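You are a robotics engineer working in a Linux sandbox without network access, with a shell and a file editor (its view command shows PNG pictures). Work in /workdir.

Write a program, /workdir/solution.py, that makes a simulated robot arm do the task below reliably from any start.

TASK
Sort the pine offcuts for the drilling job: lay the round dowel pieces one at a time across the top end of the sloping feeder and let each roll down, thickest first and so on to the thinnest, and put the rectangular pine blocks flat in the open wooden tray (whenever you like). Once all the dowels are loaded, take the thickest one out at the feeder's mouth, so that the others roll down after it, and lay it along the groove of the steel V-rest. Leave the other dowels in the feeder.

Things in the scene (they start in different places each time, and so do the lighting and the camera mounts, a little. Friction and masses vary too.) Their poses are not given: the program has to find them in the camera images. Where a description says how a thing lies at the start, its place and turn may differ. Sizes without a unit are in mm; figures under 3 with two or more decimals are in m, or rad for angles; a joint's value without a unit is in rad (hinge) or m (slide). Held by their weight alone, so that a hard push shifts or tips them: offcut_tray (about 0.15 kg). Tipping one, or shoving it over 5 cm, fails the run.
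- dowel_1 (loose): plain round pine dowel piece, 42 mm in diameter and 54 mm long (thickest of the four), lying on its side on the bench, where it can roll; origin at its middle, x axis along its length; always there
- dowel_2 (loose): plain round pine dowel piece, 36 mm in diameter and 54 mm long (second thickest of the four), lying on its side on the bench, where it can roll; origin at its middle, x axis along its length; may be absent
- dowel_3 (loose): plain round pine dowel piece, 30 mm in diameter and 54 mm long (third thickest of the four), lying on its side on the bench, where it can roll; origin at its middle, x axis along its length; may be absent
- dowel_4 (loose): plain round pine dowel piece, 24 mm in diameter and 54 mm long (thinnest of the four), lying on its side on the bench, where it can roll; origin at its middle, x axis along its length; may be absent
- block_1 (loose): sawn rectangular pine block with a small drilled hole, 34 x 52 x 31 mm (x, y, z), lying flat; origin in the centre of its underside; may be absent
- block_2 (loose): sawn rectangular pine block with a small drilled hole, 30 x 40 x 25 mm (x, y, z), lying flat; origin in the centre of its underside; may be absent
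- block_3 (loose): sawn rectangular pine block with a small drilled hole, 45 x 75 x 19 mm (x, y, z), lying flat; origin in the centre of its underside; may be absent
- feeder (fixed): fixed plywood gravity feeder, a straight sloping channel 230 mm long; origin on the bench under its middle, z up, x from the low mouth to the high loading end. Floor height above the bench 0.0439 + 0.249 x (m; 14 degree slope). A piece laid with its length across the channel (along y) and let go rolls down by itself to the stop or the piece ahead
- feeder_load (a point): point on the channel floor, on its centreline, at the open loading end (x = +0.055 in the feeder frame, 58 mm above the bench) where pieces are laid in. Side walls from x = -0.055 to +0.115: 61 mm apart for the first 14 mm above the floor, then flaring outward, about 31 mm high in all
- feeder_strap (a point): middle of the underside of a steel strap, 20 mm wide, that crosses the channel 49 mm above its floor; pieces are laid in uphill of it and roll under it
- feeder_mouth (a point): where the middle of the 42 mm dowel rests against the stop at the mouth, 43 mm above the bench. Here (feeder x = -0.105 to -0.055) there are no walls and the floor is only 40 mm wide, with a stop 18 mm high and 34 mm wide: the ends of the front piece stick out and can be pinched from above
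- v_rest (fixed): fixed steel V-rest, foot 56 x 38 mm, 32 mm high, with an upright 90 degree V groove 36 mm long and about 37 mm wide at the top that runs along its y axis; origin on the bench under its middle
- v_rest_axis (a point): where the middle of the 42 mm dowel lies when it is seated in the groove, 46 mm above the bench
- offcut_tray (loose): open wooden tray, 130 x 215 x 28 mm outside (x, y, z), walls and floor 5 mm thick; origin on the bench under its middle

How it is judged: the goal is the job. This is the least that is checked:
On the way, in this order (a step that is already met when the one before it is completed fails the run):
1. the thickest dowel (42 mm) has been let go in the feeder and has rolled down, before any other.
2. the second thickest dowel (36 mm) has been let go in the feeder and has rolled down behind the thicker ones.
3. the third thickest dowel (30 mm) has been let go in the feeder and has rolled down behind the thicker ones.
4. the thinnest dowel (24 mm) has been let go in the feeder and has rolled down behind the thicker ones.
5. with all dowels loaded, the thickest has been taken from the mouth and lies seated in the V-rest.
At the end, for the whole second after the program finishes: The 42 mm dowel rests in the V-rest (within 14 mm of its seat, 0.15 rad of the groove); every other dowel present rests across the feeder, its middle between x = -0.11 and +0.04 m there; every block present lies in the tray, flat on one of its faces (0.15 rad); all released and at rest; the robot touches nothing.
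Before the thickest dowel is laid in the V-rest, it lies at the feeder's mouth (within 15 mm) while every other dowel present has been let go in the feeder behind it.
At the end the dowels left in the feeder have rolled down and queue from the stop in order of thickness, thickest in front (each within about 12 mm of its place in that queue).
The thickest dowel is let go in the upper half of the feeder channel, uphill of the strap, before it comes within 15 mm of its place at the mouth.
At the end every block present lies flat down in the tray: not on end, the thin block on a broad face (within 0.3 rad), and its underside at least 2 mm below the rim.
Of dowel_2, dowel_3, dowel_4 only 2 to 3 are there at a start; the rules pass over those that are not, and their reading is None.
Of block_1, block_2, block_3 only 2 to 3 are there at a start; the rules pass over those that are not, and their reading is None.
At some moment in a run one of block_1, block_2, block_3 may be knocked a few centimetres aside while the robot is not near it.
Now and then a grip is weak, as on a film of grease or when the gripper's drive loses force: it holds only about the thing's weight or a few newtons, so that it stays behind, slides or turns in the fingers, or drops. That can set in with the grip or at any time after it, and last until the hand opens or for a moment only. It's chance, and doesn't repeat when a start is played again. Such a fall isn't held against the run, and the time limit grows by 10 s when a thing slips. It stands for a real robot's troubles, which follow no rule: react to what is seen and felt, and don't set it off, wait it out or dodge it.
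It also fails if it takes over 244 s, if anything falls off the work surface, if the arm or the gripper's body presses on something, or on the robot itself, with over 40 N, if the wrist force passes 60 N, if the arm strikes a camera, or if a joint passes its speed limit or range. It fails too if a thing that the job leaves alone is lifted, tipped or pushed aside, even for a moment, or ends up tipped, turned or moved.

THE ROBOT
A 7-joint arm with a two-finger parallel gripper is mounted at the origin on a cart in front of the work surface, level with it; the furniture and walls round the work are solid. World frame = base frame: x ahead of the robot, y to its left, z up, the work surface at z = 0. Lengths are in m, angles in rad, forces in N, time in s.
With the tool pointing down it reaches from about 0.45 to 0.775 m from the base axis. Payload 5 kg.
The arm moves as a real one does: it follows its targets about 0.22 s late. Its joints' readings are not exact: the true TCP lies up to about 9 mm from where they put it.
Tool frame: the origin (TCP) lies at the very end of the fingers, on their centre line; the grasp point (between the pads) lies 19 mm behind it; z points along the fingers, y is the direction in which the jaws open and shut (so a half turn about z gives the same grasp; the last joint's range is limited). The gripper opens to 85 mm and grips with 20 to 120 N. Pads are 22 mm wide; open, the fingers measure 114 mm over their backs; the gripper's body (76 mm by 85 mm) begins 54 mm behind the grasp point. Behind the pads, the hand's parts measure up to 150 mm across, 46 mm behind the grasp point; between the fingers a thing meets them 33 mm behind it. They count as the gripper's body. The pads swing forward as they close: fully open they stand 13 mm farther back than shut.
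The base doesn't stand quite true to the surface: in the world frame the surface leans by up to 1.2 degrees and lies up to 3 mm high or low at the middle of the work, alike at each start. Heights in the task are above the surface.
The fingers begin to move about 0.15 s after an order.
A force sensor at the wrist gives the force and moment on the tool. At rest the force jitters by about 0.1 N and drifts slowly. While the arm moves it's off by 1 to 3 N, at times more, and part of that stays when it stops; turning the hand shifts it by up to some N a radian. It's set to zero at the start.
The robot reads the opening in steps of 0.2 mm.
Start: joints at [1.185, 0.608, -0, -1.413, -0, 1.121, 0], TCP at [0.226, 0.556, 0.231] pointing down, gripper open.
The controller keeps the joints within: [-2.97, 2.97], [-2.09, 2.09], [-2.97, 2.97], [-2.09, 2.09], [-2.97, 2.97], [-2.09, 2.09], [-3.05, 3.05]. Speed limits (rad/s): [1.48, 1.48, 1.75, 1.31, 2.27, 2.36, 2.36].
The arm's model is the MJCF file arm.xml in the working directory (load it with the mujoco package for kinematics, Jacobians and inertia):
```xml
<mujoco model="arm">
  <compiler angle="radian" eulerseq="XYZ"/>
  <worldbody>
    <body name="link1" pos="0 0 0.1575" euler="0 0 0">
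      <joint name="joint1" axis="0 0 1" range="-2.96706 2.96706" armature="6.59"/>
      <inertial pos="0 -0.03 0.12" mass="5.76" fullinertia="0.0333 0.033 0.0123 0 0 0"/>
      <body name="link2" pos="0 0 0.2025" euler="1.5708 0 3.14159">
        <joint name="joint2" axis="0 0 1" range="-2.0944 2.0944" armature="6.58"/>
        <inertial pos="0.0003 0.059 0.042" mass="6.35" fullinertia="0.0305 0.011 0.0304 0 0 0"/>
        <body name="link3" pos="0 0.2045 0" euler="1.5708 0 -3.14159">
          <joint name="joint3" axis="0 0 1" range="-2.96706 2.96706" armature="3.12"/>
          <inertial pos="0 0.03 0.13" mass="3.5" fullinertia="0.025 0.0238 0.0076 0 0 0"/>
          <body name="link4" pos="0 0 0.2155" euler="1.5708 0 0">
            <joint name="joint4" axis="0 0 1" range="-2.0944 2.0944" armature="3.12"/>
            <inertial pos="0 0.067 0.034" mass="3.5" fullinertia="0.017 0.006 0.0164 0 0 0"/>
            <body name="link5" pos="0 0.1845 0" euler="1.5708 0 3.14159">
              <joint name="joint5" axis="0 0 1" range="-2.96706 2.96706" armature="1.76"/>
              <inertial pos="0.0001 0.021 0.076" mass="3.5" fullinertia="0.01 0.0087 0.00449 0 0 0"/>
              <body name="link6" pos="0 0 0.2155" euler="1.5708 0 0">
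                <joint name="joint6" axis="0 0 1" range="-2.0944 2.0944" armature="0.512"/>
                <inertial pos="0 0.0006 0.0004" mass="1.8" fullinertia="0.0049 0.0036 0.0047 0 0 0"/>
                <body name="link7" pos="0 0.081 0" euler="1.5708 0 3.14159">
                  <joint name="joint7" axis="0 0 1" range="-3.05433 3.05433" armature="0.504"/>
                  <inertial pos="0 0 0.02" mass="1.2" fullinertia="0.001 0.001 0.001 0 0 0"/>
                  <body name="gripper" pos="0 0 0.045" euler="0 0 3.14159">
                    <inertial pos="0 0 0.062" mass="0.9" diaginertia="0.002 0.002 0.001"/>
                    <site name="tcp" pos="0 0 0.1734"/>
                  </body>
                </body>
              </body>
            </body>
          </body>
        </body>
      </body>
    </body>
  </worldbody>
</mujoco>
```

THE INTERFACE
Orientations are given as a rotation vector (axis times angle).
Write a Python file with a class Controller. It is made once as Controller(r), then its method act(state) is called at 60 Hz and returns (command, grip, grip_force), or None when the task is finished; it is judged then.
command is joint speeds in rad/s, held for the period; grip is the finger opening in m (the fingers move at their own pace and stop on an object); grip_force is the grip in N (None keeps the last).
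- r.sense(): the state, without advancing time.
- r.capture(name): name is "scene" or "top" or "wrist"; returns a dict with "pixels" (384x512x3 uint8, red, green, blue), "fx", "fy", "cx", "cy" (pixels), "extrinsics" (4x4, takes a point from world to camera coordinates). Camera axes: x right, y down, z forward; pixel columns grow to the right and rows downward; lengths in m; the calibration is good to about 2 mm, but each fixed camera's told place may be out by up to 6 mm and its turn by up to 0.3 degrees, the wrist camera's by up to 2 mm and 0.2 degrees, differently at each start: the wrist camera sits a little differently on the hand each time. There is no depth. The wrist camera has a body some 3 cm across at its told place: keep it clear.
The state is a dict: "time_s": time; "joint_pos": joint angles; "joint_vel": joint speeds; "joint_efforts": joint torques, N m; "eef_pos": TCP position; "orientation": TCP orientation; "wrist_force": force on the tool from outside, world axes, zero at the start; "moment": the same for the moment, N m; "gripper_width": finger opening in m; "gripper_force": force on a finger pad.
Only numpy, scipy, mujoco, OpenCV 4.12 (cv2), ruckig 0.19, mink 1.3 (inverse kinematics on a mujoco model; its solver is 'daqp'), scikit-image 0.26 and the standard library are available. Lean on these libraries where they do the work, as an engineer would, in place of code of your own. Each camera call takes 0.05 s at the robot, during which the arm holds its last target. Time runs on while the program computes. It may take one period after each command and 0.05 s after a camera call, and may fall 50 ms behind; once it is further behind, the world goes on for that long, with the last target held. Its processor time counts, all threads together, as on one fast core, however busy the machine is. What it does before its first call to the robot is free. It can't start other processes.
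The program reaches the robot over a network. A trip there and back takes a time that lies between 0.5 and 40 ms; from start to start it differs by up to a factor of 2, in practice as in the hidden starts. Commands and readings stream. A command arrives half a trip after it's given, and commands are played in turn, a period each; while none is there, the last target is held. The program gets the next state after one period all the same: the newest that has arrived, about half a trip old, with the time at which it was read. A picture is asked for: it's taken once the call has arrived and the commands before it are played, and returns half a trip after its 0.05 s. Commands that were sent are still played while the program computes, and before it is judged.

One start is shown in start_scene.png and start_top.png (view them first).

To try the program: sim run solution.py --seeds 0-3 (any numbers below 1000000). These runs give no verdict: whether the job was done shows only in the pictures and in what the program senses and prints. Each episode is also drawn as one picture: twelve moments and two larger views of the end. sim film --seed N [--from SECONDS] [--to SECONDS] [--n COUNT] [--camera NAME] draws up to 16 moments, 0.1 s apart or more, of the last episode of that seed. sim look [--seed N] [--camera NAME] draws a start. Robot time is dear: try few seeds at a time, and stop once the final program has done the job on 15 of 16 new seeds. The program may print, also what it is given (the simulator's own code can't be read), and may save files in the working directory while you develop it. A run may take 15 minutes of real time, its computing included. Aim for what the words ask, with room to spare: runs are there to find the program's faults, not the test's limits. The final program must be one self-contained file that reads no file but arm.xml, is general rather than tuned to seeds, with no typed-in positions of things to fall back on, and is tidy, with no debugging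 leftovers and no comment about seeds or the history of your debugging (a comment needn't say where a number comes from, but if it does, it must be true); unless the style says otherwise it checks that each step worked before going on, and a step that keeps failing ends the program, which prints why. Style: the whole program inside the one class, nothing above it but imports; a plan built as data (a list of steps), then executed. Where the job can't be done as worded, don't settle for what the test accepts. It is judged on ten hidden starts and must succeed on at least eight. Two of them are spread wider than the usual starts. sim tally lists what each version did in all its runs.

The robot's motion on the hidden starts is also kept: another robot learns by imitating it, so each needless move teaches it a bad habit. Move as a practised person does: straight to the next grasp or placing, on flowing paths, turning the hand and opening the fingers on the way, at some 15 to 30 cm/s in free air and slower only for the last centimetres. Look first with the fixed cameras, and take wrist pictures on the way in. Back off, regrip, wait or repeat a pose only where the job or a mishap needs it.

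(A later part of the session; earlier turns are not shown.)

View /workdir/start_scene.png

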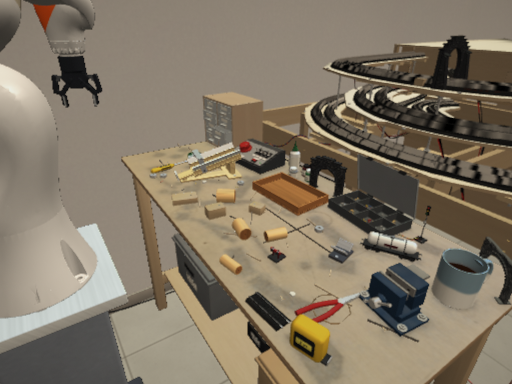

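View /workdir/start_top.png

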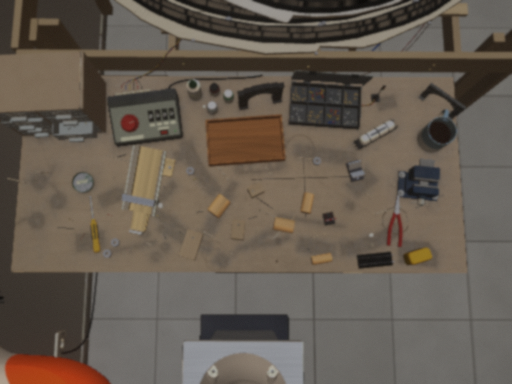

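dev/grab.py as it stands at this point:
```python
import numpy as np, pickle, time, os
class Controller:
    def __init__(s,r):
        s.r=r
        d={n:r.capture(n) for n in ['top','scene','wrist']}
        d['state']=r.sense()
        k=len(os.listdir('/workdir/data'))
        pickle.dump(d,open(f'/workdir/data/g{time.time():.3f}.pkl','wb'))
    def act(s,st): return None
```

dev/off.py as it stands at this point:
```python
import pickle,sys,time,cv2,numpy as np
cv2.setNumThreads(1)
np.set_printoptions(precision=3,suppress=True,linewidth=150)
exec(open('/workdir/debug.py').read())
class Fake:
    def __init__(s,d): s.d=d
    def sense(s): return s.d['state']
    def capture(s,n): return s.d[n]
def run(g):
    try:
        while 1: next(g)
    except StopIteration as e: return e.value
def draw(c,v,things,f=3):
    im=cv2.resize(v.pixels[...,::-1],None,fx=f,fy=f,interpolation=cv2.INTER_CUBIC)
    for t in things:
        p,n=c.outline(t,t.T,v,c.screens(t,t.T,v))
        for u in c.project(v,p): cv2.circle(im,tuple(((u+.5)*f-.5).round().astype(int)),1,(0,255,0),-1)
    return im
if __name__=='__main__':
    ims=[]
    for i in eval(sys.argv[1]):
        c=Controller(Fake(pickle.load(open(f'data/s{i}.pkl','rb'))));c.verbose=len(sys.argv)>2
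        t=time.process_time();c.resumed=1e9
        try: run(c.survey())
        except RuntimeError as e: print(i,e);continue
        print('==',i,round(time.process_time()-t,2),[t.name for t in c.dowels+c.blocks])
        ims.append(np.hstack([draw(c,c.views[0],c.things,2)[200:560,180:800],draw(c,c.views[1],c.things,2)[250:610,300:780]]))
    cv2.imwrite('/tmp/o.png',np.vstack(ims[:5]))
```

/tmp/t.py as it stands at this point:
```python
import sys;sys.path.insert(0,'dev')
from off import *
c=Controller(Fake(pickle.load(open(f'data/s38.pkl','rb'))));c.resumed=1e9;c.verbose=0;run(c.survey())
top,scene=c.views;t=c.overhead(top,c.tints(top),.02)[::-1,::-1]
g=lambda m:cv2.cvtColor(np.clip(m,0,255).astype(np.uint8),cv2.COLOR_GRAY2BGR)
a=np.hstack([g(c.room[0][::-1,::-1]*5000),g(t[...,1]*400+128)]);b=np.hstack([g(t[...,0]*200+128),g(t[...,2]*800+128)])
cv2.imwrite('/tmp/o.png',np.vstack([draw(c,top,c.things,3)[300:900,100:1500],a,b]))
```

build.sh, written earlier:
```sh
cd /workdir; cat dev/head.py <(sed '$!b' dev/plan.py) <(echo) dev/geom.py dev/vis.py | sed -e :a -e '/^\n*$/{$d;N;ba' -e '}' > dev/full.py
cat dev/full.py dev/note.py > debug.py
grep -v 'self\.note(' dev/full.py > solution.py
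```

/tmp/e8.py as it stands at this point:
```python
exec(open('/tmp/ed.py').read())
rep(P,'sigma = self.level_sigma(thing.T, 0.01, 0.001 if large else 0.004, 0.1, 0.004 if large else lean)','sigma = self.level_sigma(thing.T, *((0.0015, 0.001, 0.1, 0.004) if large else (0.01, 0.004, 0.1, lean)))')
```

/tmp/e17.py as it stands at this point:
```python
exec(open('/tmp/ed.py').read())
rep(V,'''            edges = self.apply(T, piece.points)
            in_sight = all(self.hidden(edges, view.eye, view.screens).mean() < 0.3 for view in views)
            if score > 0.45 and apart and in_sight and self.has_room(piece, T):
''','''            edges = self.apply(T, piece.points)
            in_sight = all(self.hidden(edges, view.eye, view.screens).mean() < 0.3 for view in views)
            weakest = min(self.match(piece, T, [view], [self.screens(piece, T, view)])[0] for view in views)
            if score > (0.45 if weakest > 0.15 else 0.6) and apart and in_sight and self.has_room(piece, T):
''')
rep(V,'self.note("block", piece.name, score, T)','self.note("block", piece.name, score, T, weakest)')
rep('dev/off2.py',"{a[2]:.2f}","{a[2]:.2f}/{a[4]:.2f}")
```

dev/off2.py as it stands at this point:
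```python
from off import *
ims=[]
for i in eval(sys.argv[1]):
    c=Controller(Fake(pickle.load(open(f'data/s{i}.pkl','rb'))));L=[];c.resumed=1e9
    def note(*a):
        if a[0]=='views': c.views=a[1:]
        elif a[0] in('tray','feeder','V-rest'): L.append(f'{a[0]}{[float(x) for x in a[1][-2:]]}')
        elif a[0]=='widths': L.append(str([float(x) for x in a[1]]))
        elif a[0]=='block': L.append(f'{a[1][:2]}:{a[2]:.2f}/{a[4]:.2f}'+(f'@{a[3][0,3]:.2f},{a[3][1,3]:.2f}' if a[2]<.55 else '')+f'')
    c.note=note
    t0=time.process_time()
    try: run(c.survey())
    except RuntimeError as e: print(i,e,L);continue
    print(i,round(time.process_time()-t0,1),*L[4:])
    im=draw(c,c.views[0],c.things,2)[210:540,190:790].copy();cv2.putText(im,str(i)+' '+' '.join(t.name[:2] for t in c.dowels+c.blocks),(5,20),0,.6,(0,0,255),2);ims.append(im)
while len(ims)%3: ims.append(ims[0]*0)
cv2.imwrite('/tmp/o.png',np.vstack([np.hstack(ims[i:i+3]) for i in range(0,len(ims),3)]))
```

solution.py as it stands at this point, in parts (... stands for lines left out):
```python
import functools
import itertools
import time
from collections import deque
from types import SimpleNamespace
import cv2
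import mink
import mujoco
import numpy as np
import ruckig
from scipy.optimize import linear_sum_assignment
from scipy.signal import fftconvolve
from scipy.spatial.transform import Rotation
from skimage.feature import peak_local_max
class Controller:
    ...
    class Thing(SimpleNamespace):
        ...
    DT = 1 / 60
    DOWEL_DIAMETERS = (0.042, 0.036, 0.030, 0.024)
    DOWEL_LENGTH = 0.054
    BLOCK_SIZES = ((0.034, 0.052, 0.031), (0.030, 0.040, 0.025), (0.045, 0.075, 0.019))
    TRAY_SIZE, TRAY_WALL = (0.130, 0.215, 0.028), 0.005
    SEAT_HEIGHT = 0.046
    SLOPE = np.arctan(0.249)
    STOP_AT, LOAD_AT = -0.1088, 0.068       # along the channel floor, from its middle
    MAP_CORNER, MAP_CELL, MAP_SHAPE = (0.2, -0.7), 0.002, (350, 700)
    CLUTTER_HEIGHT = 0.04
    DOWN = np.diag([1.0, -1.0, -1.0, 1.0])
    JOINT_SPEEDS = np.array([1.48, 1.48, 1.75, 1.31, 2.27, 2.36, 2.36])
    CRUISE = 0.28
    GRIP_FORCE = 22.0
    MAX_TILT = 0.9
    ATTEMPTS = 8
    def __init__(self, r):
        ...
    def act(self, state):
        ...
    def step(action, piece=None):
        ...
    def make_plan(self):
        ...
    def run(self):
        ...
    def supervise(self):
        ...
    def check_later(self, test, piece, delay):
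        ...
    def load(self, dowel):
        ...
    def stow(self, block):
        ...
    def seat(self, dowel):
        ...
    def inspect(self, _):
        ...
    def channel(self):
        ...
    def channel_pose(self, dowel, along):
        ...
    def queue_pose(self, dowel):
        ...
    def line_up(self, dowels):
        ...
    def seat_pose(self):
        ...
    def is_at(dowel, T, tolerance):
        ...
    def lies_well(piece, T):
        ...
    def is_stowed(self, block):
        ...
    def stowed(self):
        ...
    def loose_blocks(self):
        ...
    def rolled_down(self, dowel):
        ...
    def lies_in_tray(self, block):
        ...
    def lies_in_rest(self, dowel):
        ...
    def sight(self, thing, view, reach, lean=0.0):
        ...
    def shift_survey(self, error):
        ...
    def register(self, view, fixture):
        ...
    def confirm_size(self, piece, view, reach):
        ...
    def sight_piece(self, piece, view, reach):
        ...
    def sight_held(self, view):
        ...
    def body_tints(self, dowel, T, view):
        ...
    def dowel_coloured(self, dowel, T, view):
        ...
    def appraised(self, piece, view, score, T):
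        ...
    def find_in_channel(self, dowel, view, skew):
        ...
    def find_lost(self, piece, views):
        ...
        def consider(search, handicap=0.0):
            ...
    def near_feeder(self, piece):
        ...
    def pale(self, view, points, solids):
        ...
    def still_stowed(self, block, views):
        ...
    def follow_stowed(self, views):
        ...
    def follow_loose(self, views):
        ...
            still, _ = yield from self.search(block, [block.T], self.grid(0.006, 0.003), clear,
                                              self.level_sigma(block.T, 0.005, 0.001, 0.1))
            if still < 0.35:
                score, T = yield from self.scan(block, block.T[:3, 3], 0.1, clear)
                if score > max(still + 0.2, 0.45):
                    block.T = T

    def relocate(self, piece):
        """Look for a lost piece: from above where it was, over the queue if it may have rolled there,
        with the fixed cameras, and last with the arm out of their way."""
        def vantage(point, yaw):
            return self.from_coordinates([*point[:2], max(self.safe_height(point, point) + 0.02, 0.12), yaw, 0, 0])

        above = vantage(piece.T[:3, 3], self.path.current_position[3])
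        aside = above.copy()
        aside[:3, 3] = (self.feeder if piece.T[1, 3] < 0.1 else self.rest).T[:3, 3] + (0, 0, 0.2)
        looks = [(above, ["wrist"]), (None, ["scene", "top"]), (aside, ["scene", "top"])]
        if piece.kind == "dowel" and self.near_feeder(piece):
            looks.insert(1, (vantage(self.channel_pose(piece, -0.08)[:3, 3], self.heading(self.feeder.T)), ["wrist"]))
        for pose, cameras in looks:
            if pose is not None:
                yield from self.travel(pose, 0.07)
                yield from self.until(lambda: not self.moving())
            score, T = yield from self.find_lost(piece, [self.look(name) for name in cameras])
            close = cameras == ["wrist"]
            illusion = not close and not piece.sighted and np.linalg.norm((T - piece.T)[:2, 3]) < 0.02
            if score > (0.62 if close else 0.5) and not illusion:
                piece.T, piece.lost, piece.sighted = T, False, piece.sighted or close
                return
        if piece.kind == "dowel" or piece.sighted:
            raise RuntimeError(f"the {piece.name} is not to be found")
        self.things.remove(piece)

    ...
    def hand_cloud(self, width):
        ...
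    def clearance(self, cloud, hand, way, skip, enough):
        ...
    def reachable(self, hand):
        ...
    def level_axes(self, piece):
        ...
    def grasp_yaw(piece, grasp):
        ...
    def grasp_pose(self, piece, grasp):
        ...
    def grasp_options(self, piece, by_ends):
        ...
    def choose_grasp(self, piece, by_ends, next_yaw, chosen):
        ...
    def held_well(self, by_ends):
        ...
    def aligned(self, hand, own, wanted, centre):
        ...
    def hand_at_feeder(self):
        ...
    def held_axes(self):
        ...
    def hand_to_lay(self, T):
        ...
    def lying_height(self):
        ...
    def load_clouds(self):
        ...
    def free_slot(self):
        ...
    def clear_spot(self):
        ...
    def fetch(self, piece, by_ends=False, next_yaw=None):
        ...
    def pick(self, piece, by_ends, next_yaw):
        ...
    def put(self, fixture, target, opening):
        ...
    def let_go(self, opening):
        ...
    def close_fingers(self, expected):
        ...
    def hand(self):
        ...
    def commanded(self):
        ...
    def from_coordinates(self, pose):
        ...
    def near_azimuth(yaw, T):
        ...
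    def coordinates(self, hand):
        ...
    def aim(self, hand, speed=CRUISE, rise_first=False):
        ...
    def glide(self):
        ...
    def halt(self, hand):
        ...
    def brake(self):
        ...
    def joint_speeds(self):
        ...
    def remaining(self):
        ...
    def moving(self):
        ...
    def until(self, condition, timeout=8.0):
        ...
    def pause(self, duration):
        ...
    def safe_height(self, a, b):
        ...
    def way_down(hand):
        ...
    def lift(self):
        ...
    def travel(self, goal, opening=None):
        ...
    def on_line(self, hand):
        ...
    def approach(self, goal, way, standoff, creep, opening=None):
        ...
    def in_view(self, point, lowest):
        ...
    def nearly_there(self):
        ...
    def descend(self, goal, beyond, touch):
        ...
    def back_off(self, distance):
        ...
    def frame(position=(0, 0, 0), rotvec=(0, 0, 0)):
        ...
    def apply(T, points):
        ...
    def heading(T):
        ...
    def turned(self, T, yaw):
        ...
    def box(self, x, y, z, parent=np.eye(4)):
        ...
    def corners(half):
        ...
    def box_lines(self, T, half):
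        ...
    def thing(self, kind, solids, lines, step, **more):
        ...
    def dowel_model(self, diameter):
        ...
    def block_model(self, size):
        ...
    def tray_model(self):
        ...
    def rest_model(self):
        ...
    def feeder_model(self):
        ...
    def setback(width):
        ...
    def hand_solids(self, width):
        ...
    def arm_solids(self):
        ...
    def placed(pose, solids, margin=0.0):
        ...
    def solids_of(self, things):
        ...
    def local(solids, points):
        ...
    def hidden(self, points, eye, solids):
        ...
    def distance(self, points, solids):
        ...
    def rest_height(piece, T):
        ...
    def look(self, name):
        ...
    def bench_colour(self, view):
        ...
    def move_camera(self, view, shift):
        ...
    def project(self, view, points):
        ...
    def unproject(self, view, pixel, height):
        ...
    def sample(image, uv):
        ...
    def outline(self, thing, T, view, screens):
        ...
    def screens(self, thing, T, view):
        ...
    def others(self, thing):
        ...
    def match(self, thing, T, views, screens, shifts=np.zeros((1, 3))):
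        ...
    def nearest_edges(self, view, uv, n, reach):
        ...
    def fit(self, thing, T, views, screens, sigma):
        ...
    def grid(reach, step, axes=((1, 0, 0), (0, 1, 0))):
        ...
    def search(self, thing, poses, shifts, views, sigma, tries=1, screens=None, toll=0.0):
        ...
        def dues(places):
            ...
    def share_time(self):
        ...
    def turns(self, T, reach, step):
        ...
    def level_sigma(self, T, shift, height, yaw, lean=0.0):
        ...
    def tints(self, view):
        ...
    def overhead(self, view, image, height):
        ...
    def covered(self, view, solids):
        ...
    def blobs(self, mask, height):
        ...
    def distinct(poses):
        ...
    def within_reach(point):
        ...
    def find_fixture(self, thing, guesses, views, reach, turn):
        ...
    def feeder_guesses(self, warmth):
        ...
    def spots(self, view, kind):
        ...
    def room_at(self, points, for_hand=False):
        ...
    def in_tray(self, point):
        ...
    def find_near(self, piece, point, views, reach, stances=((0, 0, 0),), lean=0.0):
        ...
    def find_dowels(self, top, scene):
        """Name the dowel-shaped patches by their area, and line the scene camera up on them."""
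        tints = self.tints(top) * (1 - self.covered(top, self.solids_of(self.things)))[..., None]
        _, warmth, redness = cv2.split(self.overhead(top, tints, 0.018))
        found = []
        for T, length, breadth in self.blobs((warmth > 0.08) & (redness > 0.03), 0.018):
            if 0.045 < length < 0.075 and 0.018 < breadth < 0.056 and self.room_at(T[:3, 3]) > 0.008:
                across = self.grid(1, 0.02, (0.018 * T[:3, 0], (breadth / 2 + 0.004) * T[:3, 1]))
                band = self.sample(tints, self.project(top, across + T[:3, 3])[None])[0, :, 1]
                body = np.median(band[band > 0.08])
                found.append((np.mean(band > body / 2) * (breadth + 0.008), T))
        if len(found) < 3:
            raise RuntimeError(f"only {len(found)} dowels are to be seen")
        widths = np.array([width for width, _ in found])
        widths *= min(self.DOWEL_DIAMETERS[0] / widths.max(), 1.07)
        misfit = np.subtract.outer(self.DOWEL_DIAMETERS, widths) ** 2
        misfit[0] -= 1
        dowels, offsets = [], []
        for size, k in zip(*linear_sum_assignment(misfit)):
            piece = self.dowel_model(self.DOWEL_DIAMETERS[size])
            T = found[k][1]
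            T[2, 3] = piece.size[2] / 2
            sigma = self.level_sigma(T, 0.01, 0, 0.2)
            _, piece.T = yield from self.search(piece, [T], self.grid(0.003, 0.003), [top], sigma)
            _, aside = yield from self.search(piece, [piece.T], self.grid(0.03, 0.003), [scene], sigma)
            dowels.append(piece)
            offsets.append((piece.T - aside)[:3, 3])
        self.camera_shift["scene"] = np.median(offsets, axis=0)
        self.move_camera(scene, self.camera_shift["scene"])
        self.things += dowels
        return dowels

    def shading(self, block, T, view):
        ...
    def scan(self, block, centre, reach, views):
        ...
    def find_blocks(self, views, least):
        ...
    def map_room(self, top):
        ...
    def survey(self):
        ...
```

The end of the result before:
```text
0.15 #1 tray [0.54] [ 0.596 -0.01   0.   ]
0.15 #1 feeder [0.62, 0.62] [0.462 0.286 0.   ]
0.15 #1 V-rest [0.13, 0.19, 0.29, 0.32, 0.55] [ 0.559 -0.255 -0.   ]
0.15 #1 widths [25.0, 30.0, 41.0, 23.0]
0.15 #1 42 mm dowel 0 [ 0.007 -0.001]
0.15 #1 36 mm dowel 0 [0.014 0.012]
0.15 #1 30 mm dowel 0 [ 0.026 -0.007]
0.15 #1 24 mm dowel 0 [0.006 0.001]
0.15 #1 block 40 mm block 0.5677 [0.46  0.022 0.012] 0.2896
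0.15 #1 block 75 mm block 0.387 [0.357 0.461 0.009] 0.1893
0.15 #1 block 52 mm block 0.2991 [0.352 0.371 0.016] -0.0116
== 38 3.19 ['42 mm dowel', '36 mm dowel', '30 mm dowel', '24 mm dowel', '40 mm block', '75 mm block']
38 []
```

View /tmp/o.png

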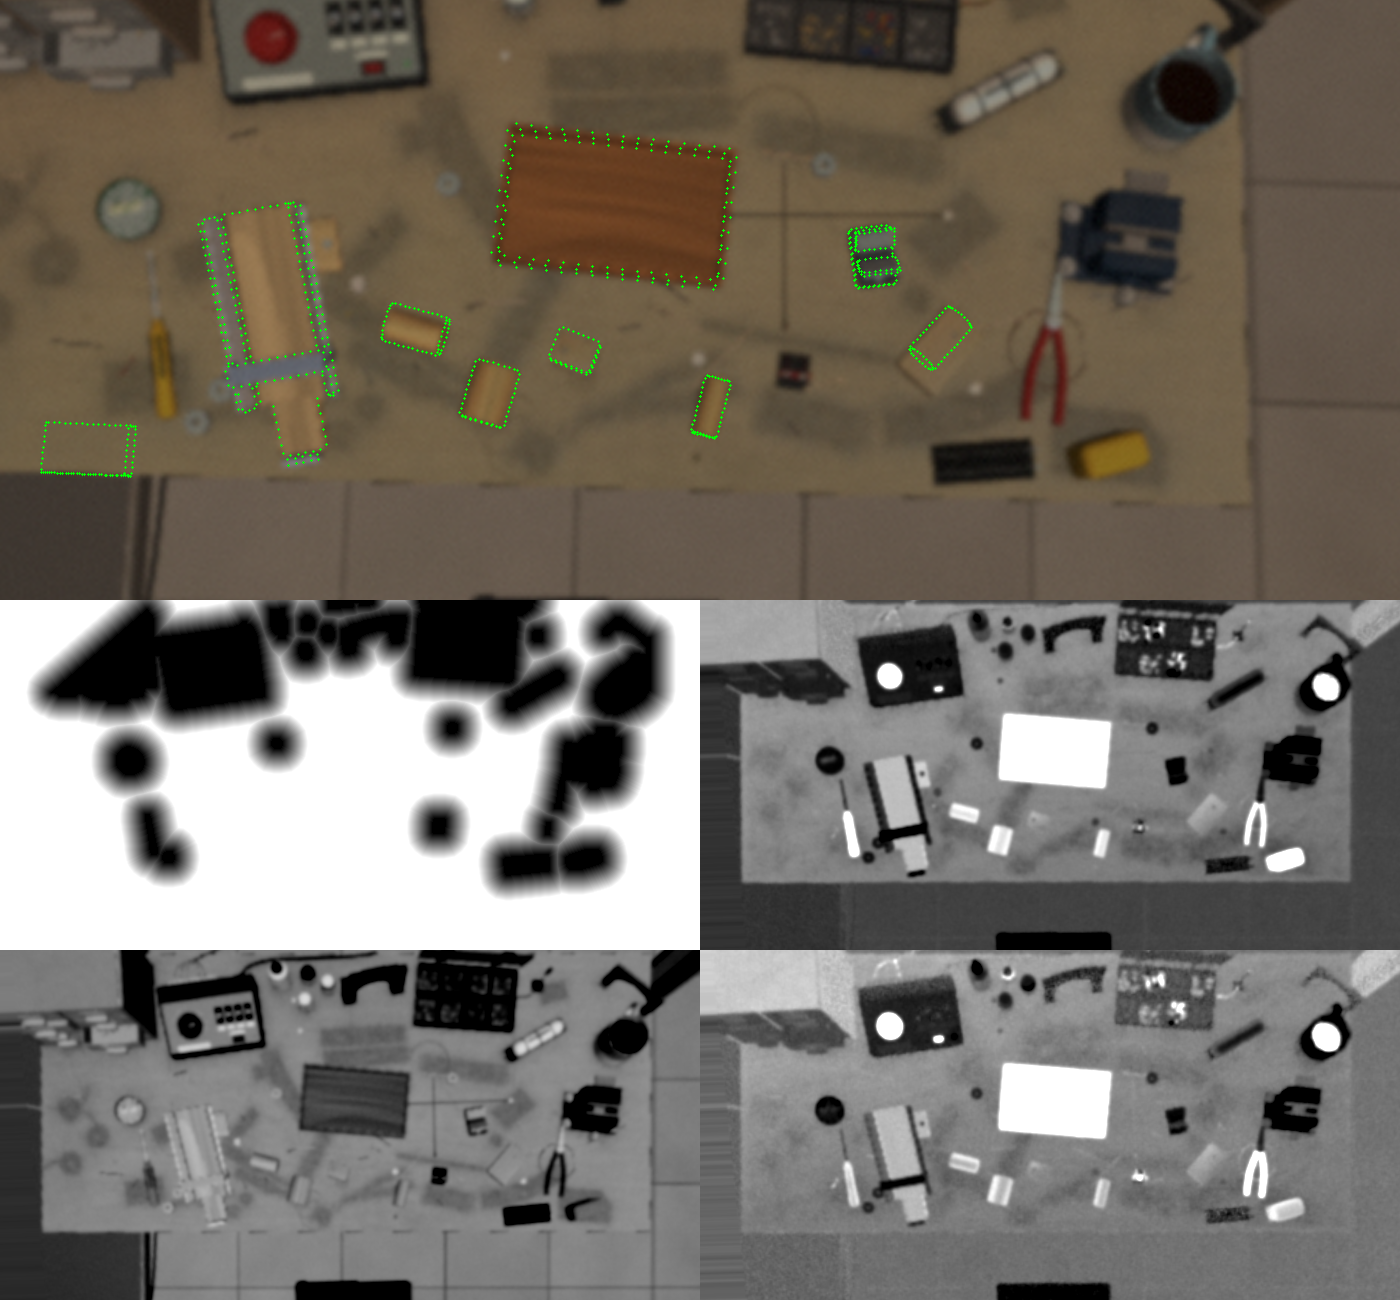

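```bash
cd /workdir && cat > /tmp/e24.py <<'E'
exec(open('/tmp/ed.py').read())
cut(V,'                found.append((np.mean(band > body / 2)','        if len(found) < 3:','''                found.append((np.mean(band > body / 2) * (breadth + 0.008), T, body))
        self.note("widths", [round(w * 1000, 1) for w, _, _ in found], [round(b, 2) for _, _, b in found])
        warmest = sorted((body for _, _, body in found), reverse=True)[:3]
        found = [(width, T) for width, T, body in found if body > 0.62 * np.median(warmest)]
''')
rep(V,'''"""Name the dowel-shaped patches by their area, and line the scene camera up on them."""''','''"""Name the dowel-shaped patches by their area, and line the scene camera up on them. A patch
        much paler than the rest is a block."""''')
rep(P,'''            score, T = yield from self.find_lost(piece, [self.look(name) for name in cameras])
''','''            views = [self.look(name) for name in cameras]
            score, T = yield from self.find_lost(piece, views)
''')
rep(P,'''piece.sighted or close
                return
''','''piece.sighted or close
                if close:
                    yield from self.check_neighbours(piece, views[0])
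                return
''')
rep(P,'''    def relocate(self''','''    def check_neighbours(self, piece, view):
        """See whether the blocks believed to lie next to a piece, and in plain view, do so."""
        for block in self.loose_blocks():
            if block is not piece and np.linalg.norm((block.T - piece.T)[:3, 3]) < 0.1:
                in_sight, _ = self.outline(block, block.T, view, self.screens(block, block.T, view))
                if len(in_sight) > 0.3 * len(block.points):
                    block.lost = not (yield from self.sight_piece(block, view, 0.02))

    def relocate(self''')
rep('dev/off2.py',"L.append(str([float(x) for x in a[1]]))","L.append(str([float(x) for x in a[1]]));L.append(str([round(float(x),2) for x in a[2]]))")
rep('dev/off2.py',"*L[4:])","*L[3:5],*[t.name[:2] for t in c.dowels+c.blocks],L[-1])")
E
python /tmp/e24.py; bash dev/build.sh; sim run dev/grab.py --seeds 300-329 > /tmp/g.txt 2>&1; i=39; for f in $(ls data/g*.pkl); do mv $f data/s$i.pkl; i=$((i+1)); done; export OMP_NUM_THREADS=1 OPENBLAS_NUM_THREADS=1; python dev/off2.py "range(39)" | cut -d' ' -f1,3- ; echo;  python dev/off2.py "range(39,54)"| cut -d' ' -f1,3-; cp /tmp/o.png /tmp/a.png;  python dev/off2.py "range(54,69)"| cut -d' ' -f1,3-
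```

View /tmp/a.png

View /tmp/o.png

```text
0 [23.8, 39.5, 27.9, 32.8] [0.26, 0.29, 0.28, 0.28] 42 36 30 24 75 52 40:0.34/-0.48@0.40,0.10
1 [29.5, 23.2, 36.0, 41.5] [0.31, 0.31, 0.32, 0.32] 42 36 30 24 75 40 52:0.32/0.06@0.39,0.36
2 [25.9, 41.6, 35.6] [0.27, 0.29, 0.29] 42 36 24 75 52 40 40:0.56/0.62
3 [40.0, 28.6, 23.1] [0.28, 0.27, 0.27] 42 30 24 52 40 75:0.09/1.07@0.66,0.12
4 [43.7, 25.5, 31.5] [0.3, 0.29, 0.3] 42 30 24 75 52 40 40:0.62/0.75
5 [36.0, 42.2, 23.8] [0.32, 0.32, 0.32] 42 36 24 52 40 75:0.29/0.14@0.41,0.43
6 [23.1, 29.8, 41.7, 35.3] [0.27, 0.28, 0.28, 0.28] 42 36 30 24 52 40 75:0.39/0.66@0.73,0.14
7 [41.3, 29.6, 35.4] [0.35, 0.35, 0.35] 42 36 30 75 52 40 40:0.57/0.53
8 [24.8, 42.5, 36.6] [0.31, 0.33, 0.32] 42 36 24 75 52 40:0.27/-0.43@0.40,0.34
9 [23.9, 41.2, 35.5, 29.4] [0.35, 0.36, 0.36, 0.36] 42 36 30 24 52 75 40:0.44/0.16@0.45,0.09
10 [29.5, 41.4, 23.4] [0.29, 0.3, 0.29] 42 30 24 75 40 52:0.30/-0.02@0.40,0.36
11 [34.1, 23.1, 39.7] [0.29, 0.29, 0.27] 42 36 24 52 40 75:0.26/0.80@0.69,0.11
12 [23.1, 35.0, 28.8, 40.1] [0.3, 0.31, 0.31, 0.32] 42 36 30 24 75 40 52 52:0.61/0.71
13 [23.7, 42.0, 29.5, 35.5] [0.35, 0.36, 0.35, 0.35] 42 36 30 24 40 52 75:0.40/0.06@0.36,0.26
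14 [23.3, 40.5, 34.1, 28.6] [0.28, 0.3, 0.28, 0.27] 42 36 30 24 52 75 40:0.30/0.03@0.53,-0.07
15 [41.7, 34.8, 28.1] [0.25, 0.24, 0.24] 42 36 30 75 52 40 40:0.55/0.77@0.57,-0.13
16 [35.6, 30.1, 41.3, 23.6] [0.31, 0.31, 0.31, 0.31] 42 36 30 24 75 52 40:0.42/0.35@0.50,0.21
17 [42.7, 24.2, 36.8, 30.1] [0.28, 0.28, 0.28, 0.28] 42 36 30 24 75 40 52:0.35/0.19@0.45,0.20
18 [37.7, 41.4, 24.7, 28.8] [0.31, 0.34, 0.32, 0.32] 42 36 30 24 75 52 40:0.27/-0.09@0.43,-0.23
19 [29.7, 33.8, 39.7] [0.27, 0.28, 0.28] 42 36 30 75 52 40:0.33/-0.09@0.40,0.34
20 [41.9, 29.9, 23.7, 35.8] [0.3, 0.3, 0.3, 0.3] 42 36 30 24 40 75 52 52:0.70/0.54
21 [33.4, 30.6, 22.6, 39.1] [0.31, 0.27, 0.29, 0.31] 42 36 30 24 52 40 75:0.26/0.41@0.70,0.14
22 [36.7, 25.1, 30.3, 41.2] [0.25, 0.25, 0.25, 0.25] 42 36 30 24 52 40 75:0.35/0.13@0.42,0.43
23 [29.8, 23.2, 41.5] [0.32, 0.32, 0.32] 42 30 24 75 40 52:0.30/1.16@0.71,-0.08
24 [40.6, 35.4, 29.1] [0.29, 0.28, 0.29] 42 36 30 52 40 75:0.36/0.52@0.42,0.43
25 [39.8, 26.7, 21.2] [0.27, 0.26, 0.25] 42 30 24 75 52 40:0.29/0.10@0.57,-0.32
26 [23.6, 29.6, 36.3, 42.0] [0.29, 0.29, 0.31, 0.31] 42 36 30 24 75 40 52:0.37/-0.38@0.41,-0.18
27 [28.8, 39.7, 22.3] [0.28, 0.29, 0.27] 42 30 24 52 40 75:0.28/-0.01@0.56,0.08
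28 [27.9, 39.8, 22.5] [0.29, 0.3, 0.27] 42 30 24 75 52 40 40:0.57/0.50
29 [43.4, 37.0, 30.1] [0.29, 0.28, 0.28] 42 36 30 75 52 40:0.26/0.08@0.39,0.35
30 [29.4, 35.5, 40.4] [0.26, 0.26, 0.26] 42 36 30 75 52 40 40:0.54/0.71@0.52,-0.07
31 [35.0, 40.7, 28.1] [0.26, 0.27, 0.26] 42 36 30 75 52 40:0.35/0.14@0.52,0.06
32 [23.8, 42.0, 29.7] [0.33, 0.33, 0.33] 42 30 24 52 40 75:0.28/-0.01@0.58,0.11
33 [40.9, 34.3, 22.6, 28.0] [0.29, 0.3, 0.29, 0.3] 42 36 30 24 40 75 52:0.32/-0.02@0.35,0.30
34 [24.1, 42.9, 35.6] [0.35, 0.34, 0.34] 42 36 24 75 40 52:0.31/-0.04@0.39,0.35
35 [41.6, 23.3, 35.2, 29.6] [0.3, 0.25, 0.32, 0.29] 42 36 30 24 75 52 40 40:0.60/0.70
36 [41.4, 30.4, 36.1] [0.31, 0.29, 0.31] 42 36 30 75 52 40:0.27/0.00@0.34,0.52
37 [23.5, 34.1, 38.7] [0.24, 0.24, 0.25] 42 36 24 75 40 52 52:0.67/0.56
38 [25.0, 30.0, 41.0, 23.0] [0.1, 0.27, 0.28, 0.27] 42 30 24 75 40 52:0.30/0.07@0.41,0.43

39 [37.7, 30.7, 42.1] [0.29, 0.3, 0.3] 42 36 30 75 52 40 40:0.58/0.60
40 [25.2, 41.2, 37.3] [0.28, 0.29, 0.25] 42 36 24 75 52 40:0.33/0.13@0.51,-0.29
41 [43.6, 36.8, 24.5, 29.9] [0.3, 0.31, 0.31, 0.3] 42 36 30 24 75 52 40 40:0.66/0.48
42 [24.9, 30.8, 41.0] [0.26, 0.27, 0.27] 42 30 24 52 40 75 75:0.62/0.56
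43 [23.3, 34.3, 39.5, 28.2] [0.27, 0.28, 0.27, 0.28] 42 36 30 24 52 40 75:0.32/-0.02@0.35,0.18
44 [36.2, 23.9, 40.7, 29.3] [0.32, 0.3, 0.33, 0.32] 42 36 30 24 52 40 75:0.37/0.36@0.43,0.44
45 [36.0, 30.9, 42.0, 23.6] [0.28, 0.28, 0.28, 0.27] 42 36 30 24 52 75 40 40:0.61/0.61
46 [25.0, 36.0, 40.8] [0.28, 0.27, 0.28] 42 36 24 75 52 40:0.31/0.47@0.41,-0.26
47 [42.5, 36.2, 25.0] [0.33, 0.33, 0.33] 42 36 24 75 52 40:0.28/-0.12@0.38,0.31
48 [36.0, 24.2, 29.8, 41.6] [0.34, 0.33, 0.33, 0.34] 42 36 30 24 75 52 40 40:0.65/0.49
49 [31.5, 24.2, 35.2, 42.5] [0.28, 0.26, 0.26, 0.26] 42 36 30 24 75 52 40 40:0.49/0.13@0.57,-0.07
50 [24.3, 41.0, 35.0] [0.34, 0.33, 0.32] 42 36 24 75 52 40:0.33/0.09@0.41,0.03
51 [23.2, 35.1, 40.2, 28.1] [0.28, 0.29, 0.29, 0.28] 42 36 30 24 52 75 40:0.27/0.15@0.40,0.42
52 [30.4, 37.5, 41.6] [0.32, 0.31, 0.32] 42 36 30 75 52 40:0.29/0.37@0.53,0.19
53 [40.5, 22.6, 34.5, 27.7] [0.26, 0.25, 0.26, 0.26] 42 36 30 24 52 75 40 40:0.64/0.68
54 [25.5, 43.6, 37.0, 30.8] [0.29, 0.29, 0.29, 0.29] 42 36 30 24 75 40 52:0.39/0.09@0.54,-0.08
55 [26.9, 29.6, 23.7, 41.1] [0.11, 0.31, 0.3, 0.3] 42 30 24 52 75 40:0.32/-0.30@0.42,0.32
56 [45.1, 25.2, 36.5, 30.7] [0.28, 0.28, 0.28, 0.28] 42 36 30 24 75 52 40 40:0.63/0.45
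57 [39.9, 22.5, 33.2] [0.29, 0.27, 0.28] 42 36 24 52 40 75:0.16/1.15@0.68,0.12
58 [23.9, 41.7, 35.9, 29.7] [0.32, 0.32, 0.32, 0.32] 42 36 30 24 52 40 75:0.34/0.06@0.35,0.26
59 [37.0, 42.1, 30.1] [0.29, 0.3, 0.28] 42 36 30 75 40 52:0.34/0.58@0.50,0.11
60 [41.5, 24.2, 36.3, 29.9] [0.29, 0.28, 0.29, 0.28] 42 36 30 24 52 75 40 40:0.60/0.61
61 [32.0, 38.1, 25.3, 43.4] [0.27, 0.27, 0.28, 0.27] 42 36 30 24 75 52 40:0.35/0.18@0.42,-0.07
62 [36.1, 41.6, 29.7] [0.32, 0.32, 0.32] 42 36 30 75 40 52:0.31/-0.05@0.55,0.15
63 [24.3, 42.0, 35.9] [0.33, 0.33, 0.33] 42 36 24 75 52 40:0.29/-0.31@0.37,0.24
64 [23.5, 28.1, 40.0, 33.8] [0.25, 0.26, 0.26, 0.25] 42 36 30 24 75 40 52:0.30/0.00@0.39,0.35
65 [42.5, 25.6, 36.5] [0.28, 0.26, 0.27] 42 36 24 52 75 40 40:0.57/0.63
66 [23.9, 40.8, 28.2, 34.7] [0.29, 0.31, 0.31, 0.3] 42 36 30 24 75 52 40 40:0.56/0.62
67 [30.3, 42.0, 35.3, 24.5] [0.32, 0.34, 0.33, 0.33] 42 36 30 24 75 40 52:0.30/-0.11@0.60,-0.22
68 [25.2, 42.0, 29.5] [0.29, 0.3, 0.28] 42 30 24 52 75 40 40:0.62/0.40
```

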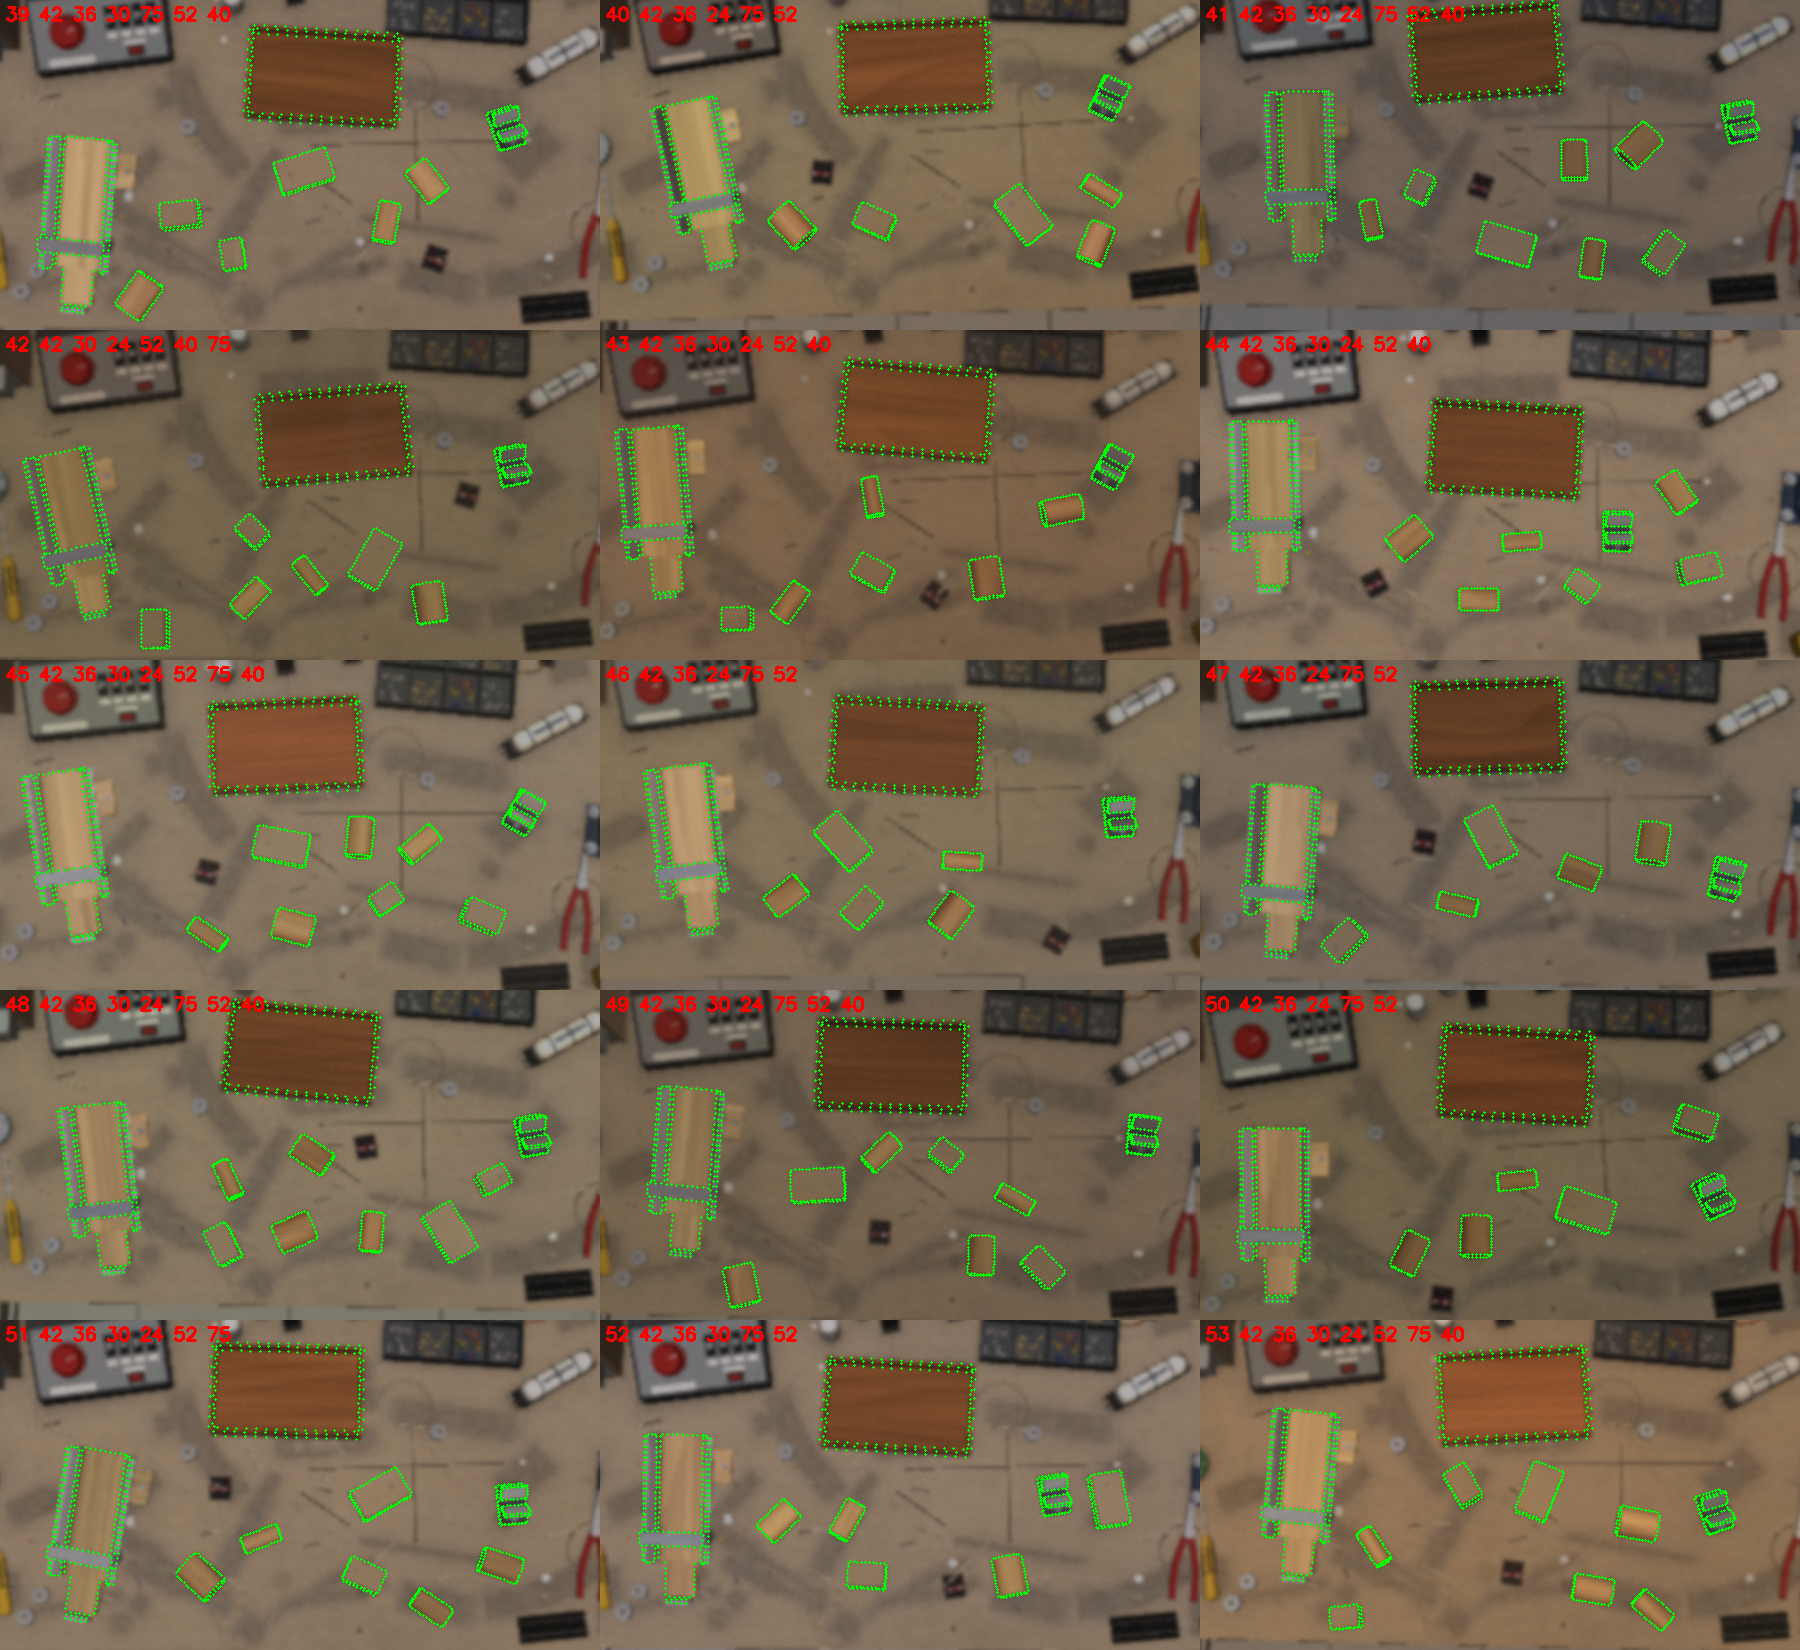

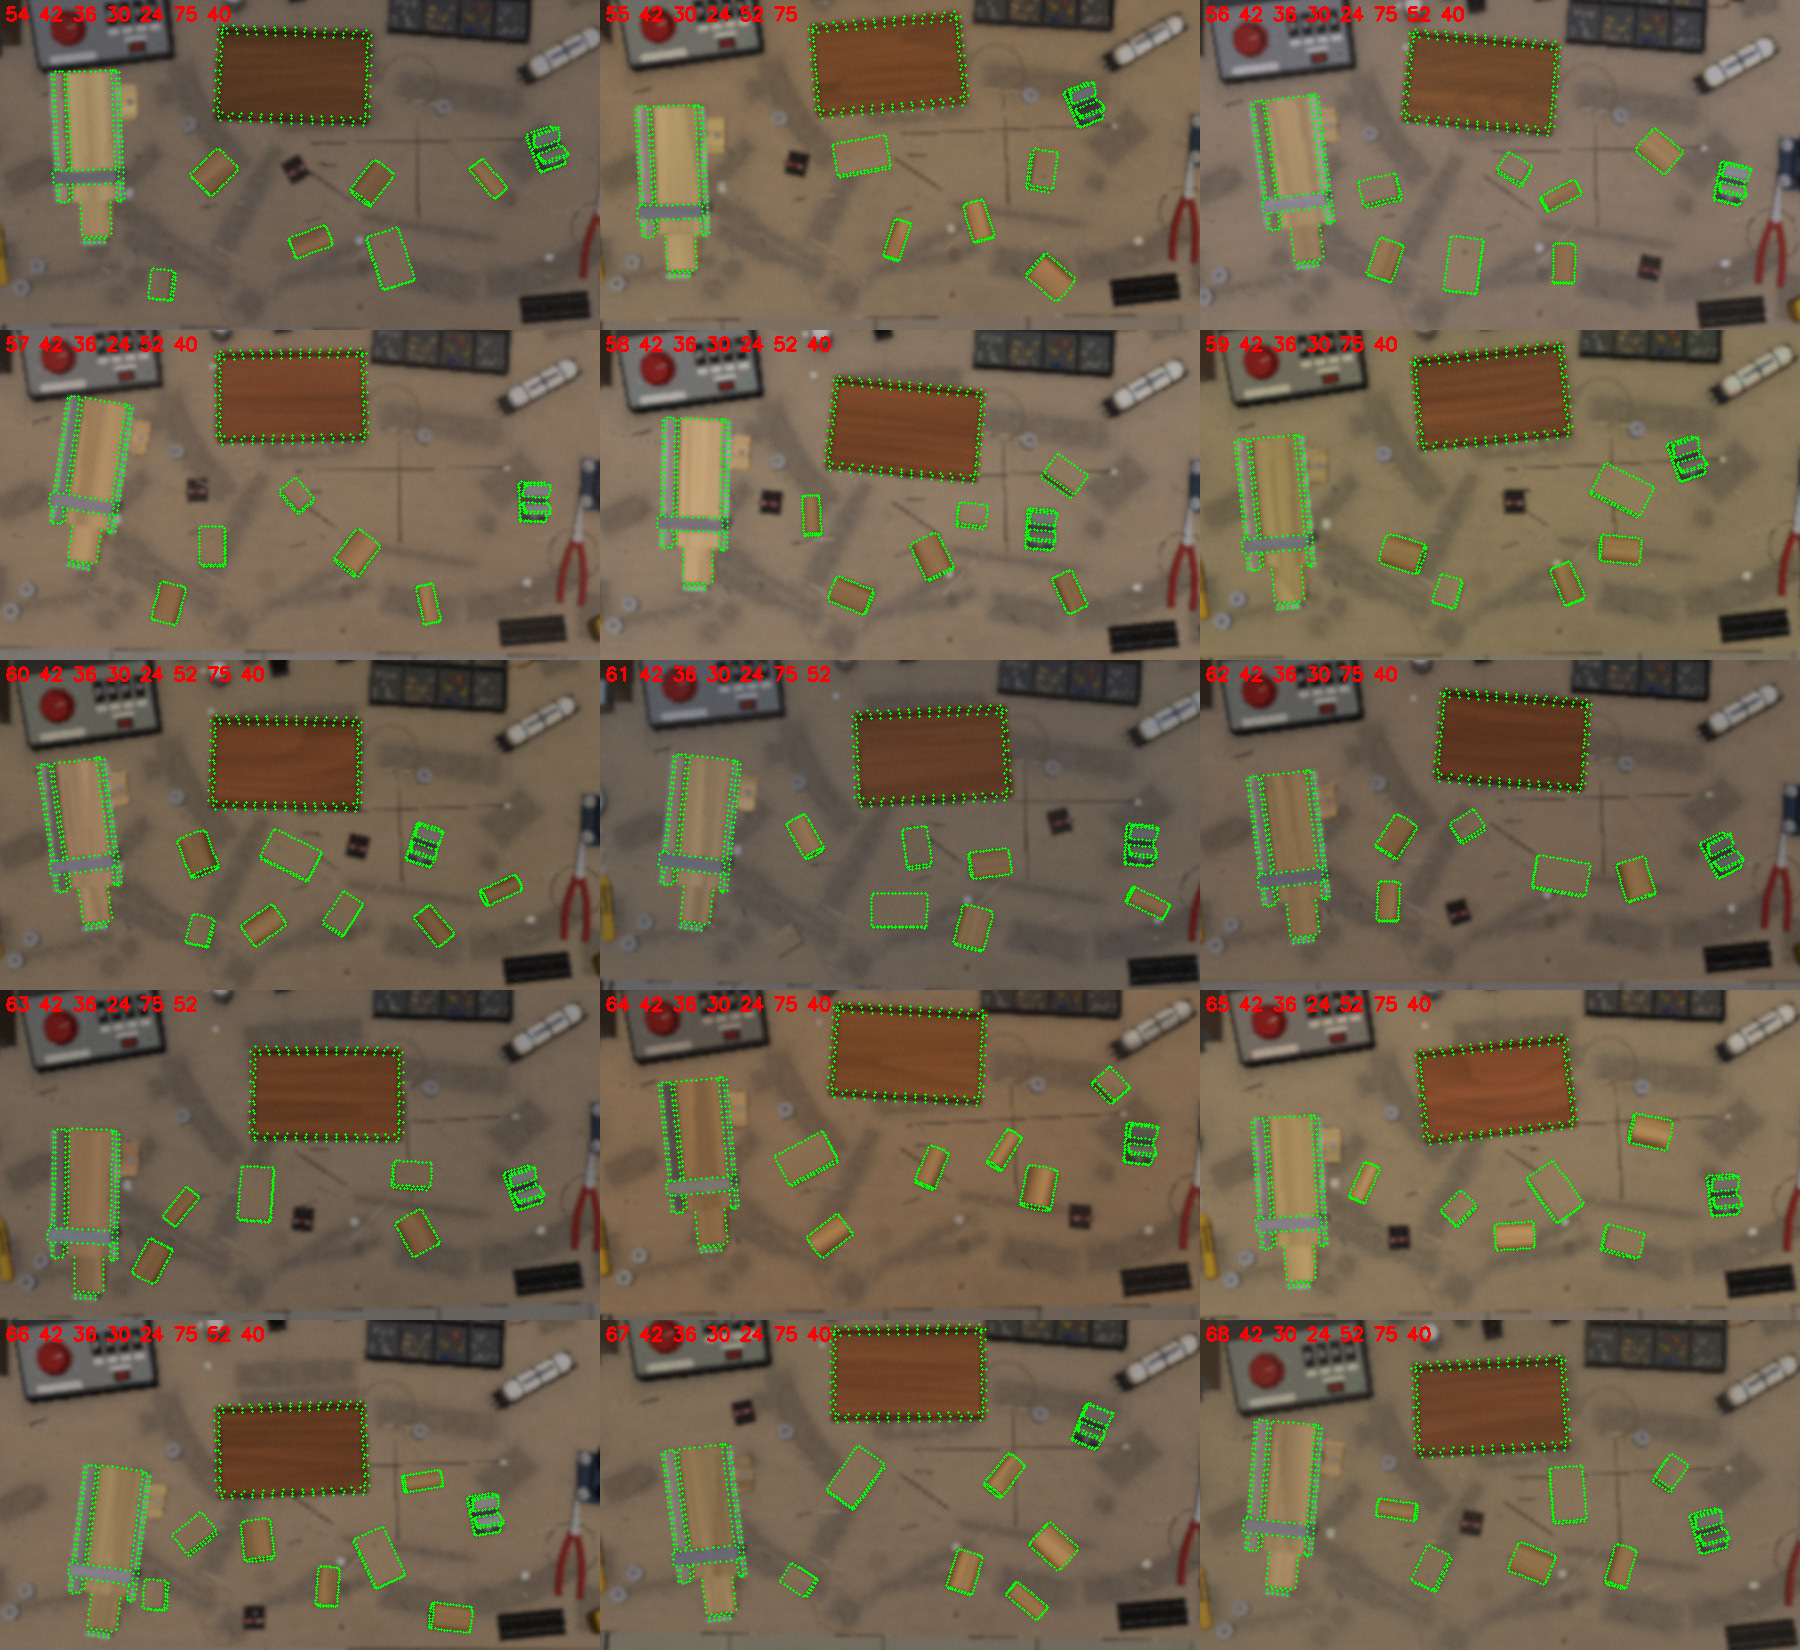

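```bash
cd /workdir && cat > /tmp/t.py <<'E'
import sys;sys.path.insert(0,'dev')
from off import *
c=Controller(Fake(pickle.load(open(f'data/s61.pkl','rb'))));c.resumed=1e9;c.verbose=0;run(c.survey());top,scene=c.views;V=[scene,top]
b=c.block_model(c.BLOCK_SIZES[1]);p=c.unproject(top,((790-600+190)/2,(940-660+210)/2),.012);print(p)
print(run(c.scan(b,p,.03,V)))
for az in (-.62,0,.62):
    ce=0.58*np.array([np.cos(az),np.sin(az)]);s,T=run(c.scan(b,ce,.18,V));print(ce,s,T[:2,3])
E
export OMP_NUM_THREADS=1 OPENBLAS_NUM_THREADS=1; python /tmp/t.py
```

```text
[0.389 0.144 0.012]
(np.float64(0.6869214167783337), array([[ 0.839, -0.544, -0.   ,  0.388],
       [ 0.544,  0.839, -0.   ,  0.149],
       [ 0.   ,  0.   ,  1.   ,  0.011],
       [ 0.   ,  0.   ,  0.   ,  1.   ]]))
[ 0.472 -0.337] 0.0 [ 0.402 -0.46 ]
[0.58 0.  ] 0.34786517122183497 [ 0.42  -0.067]
[0.472 0.337] 0.0 [0.344 0.27 ]
```

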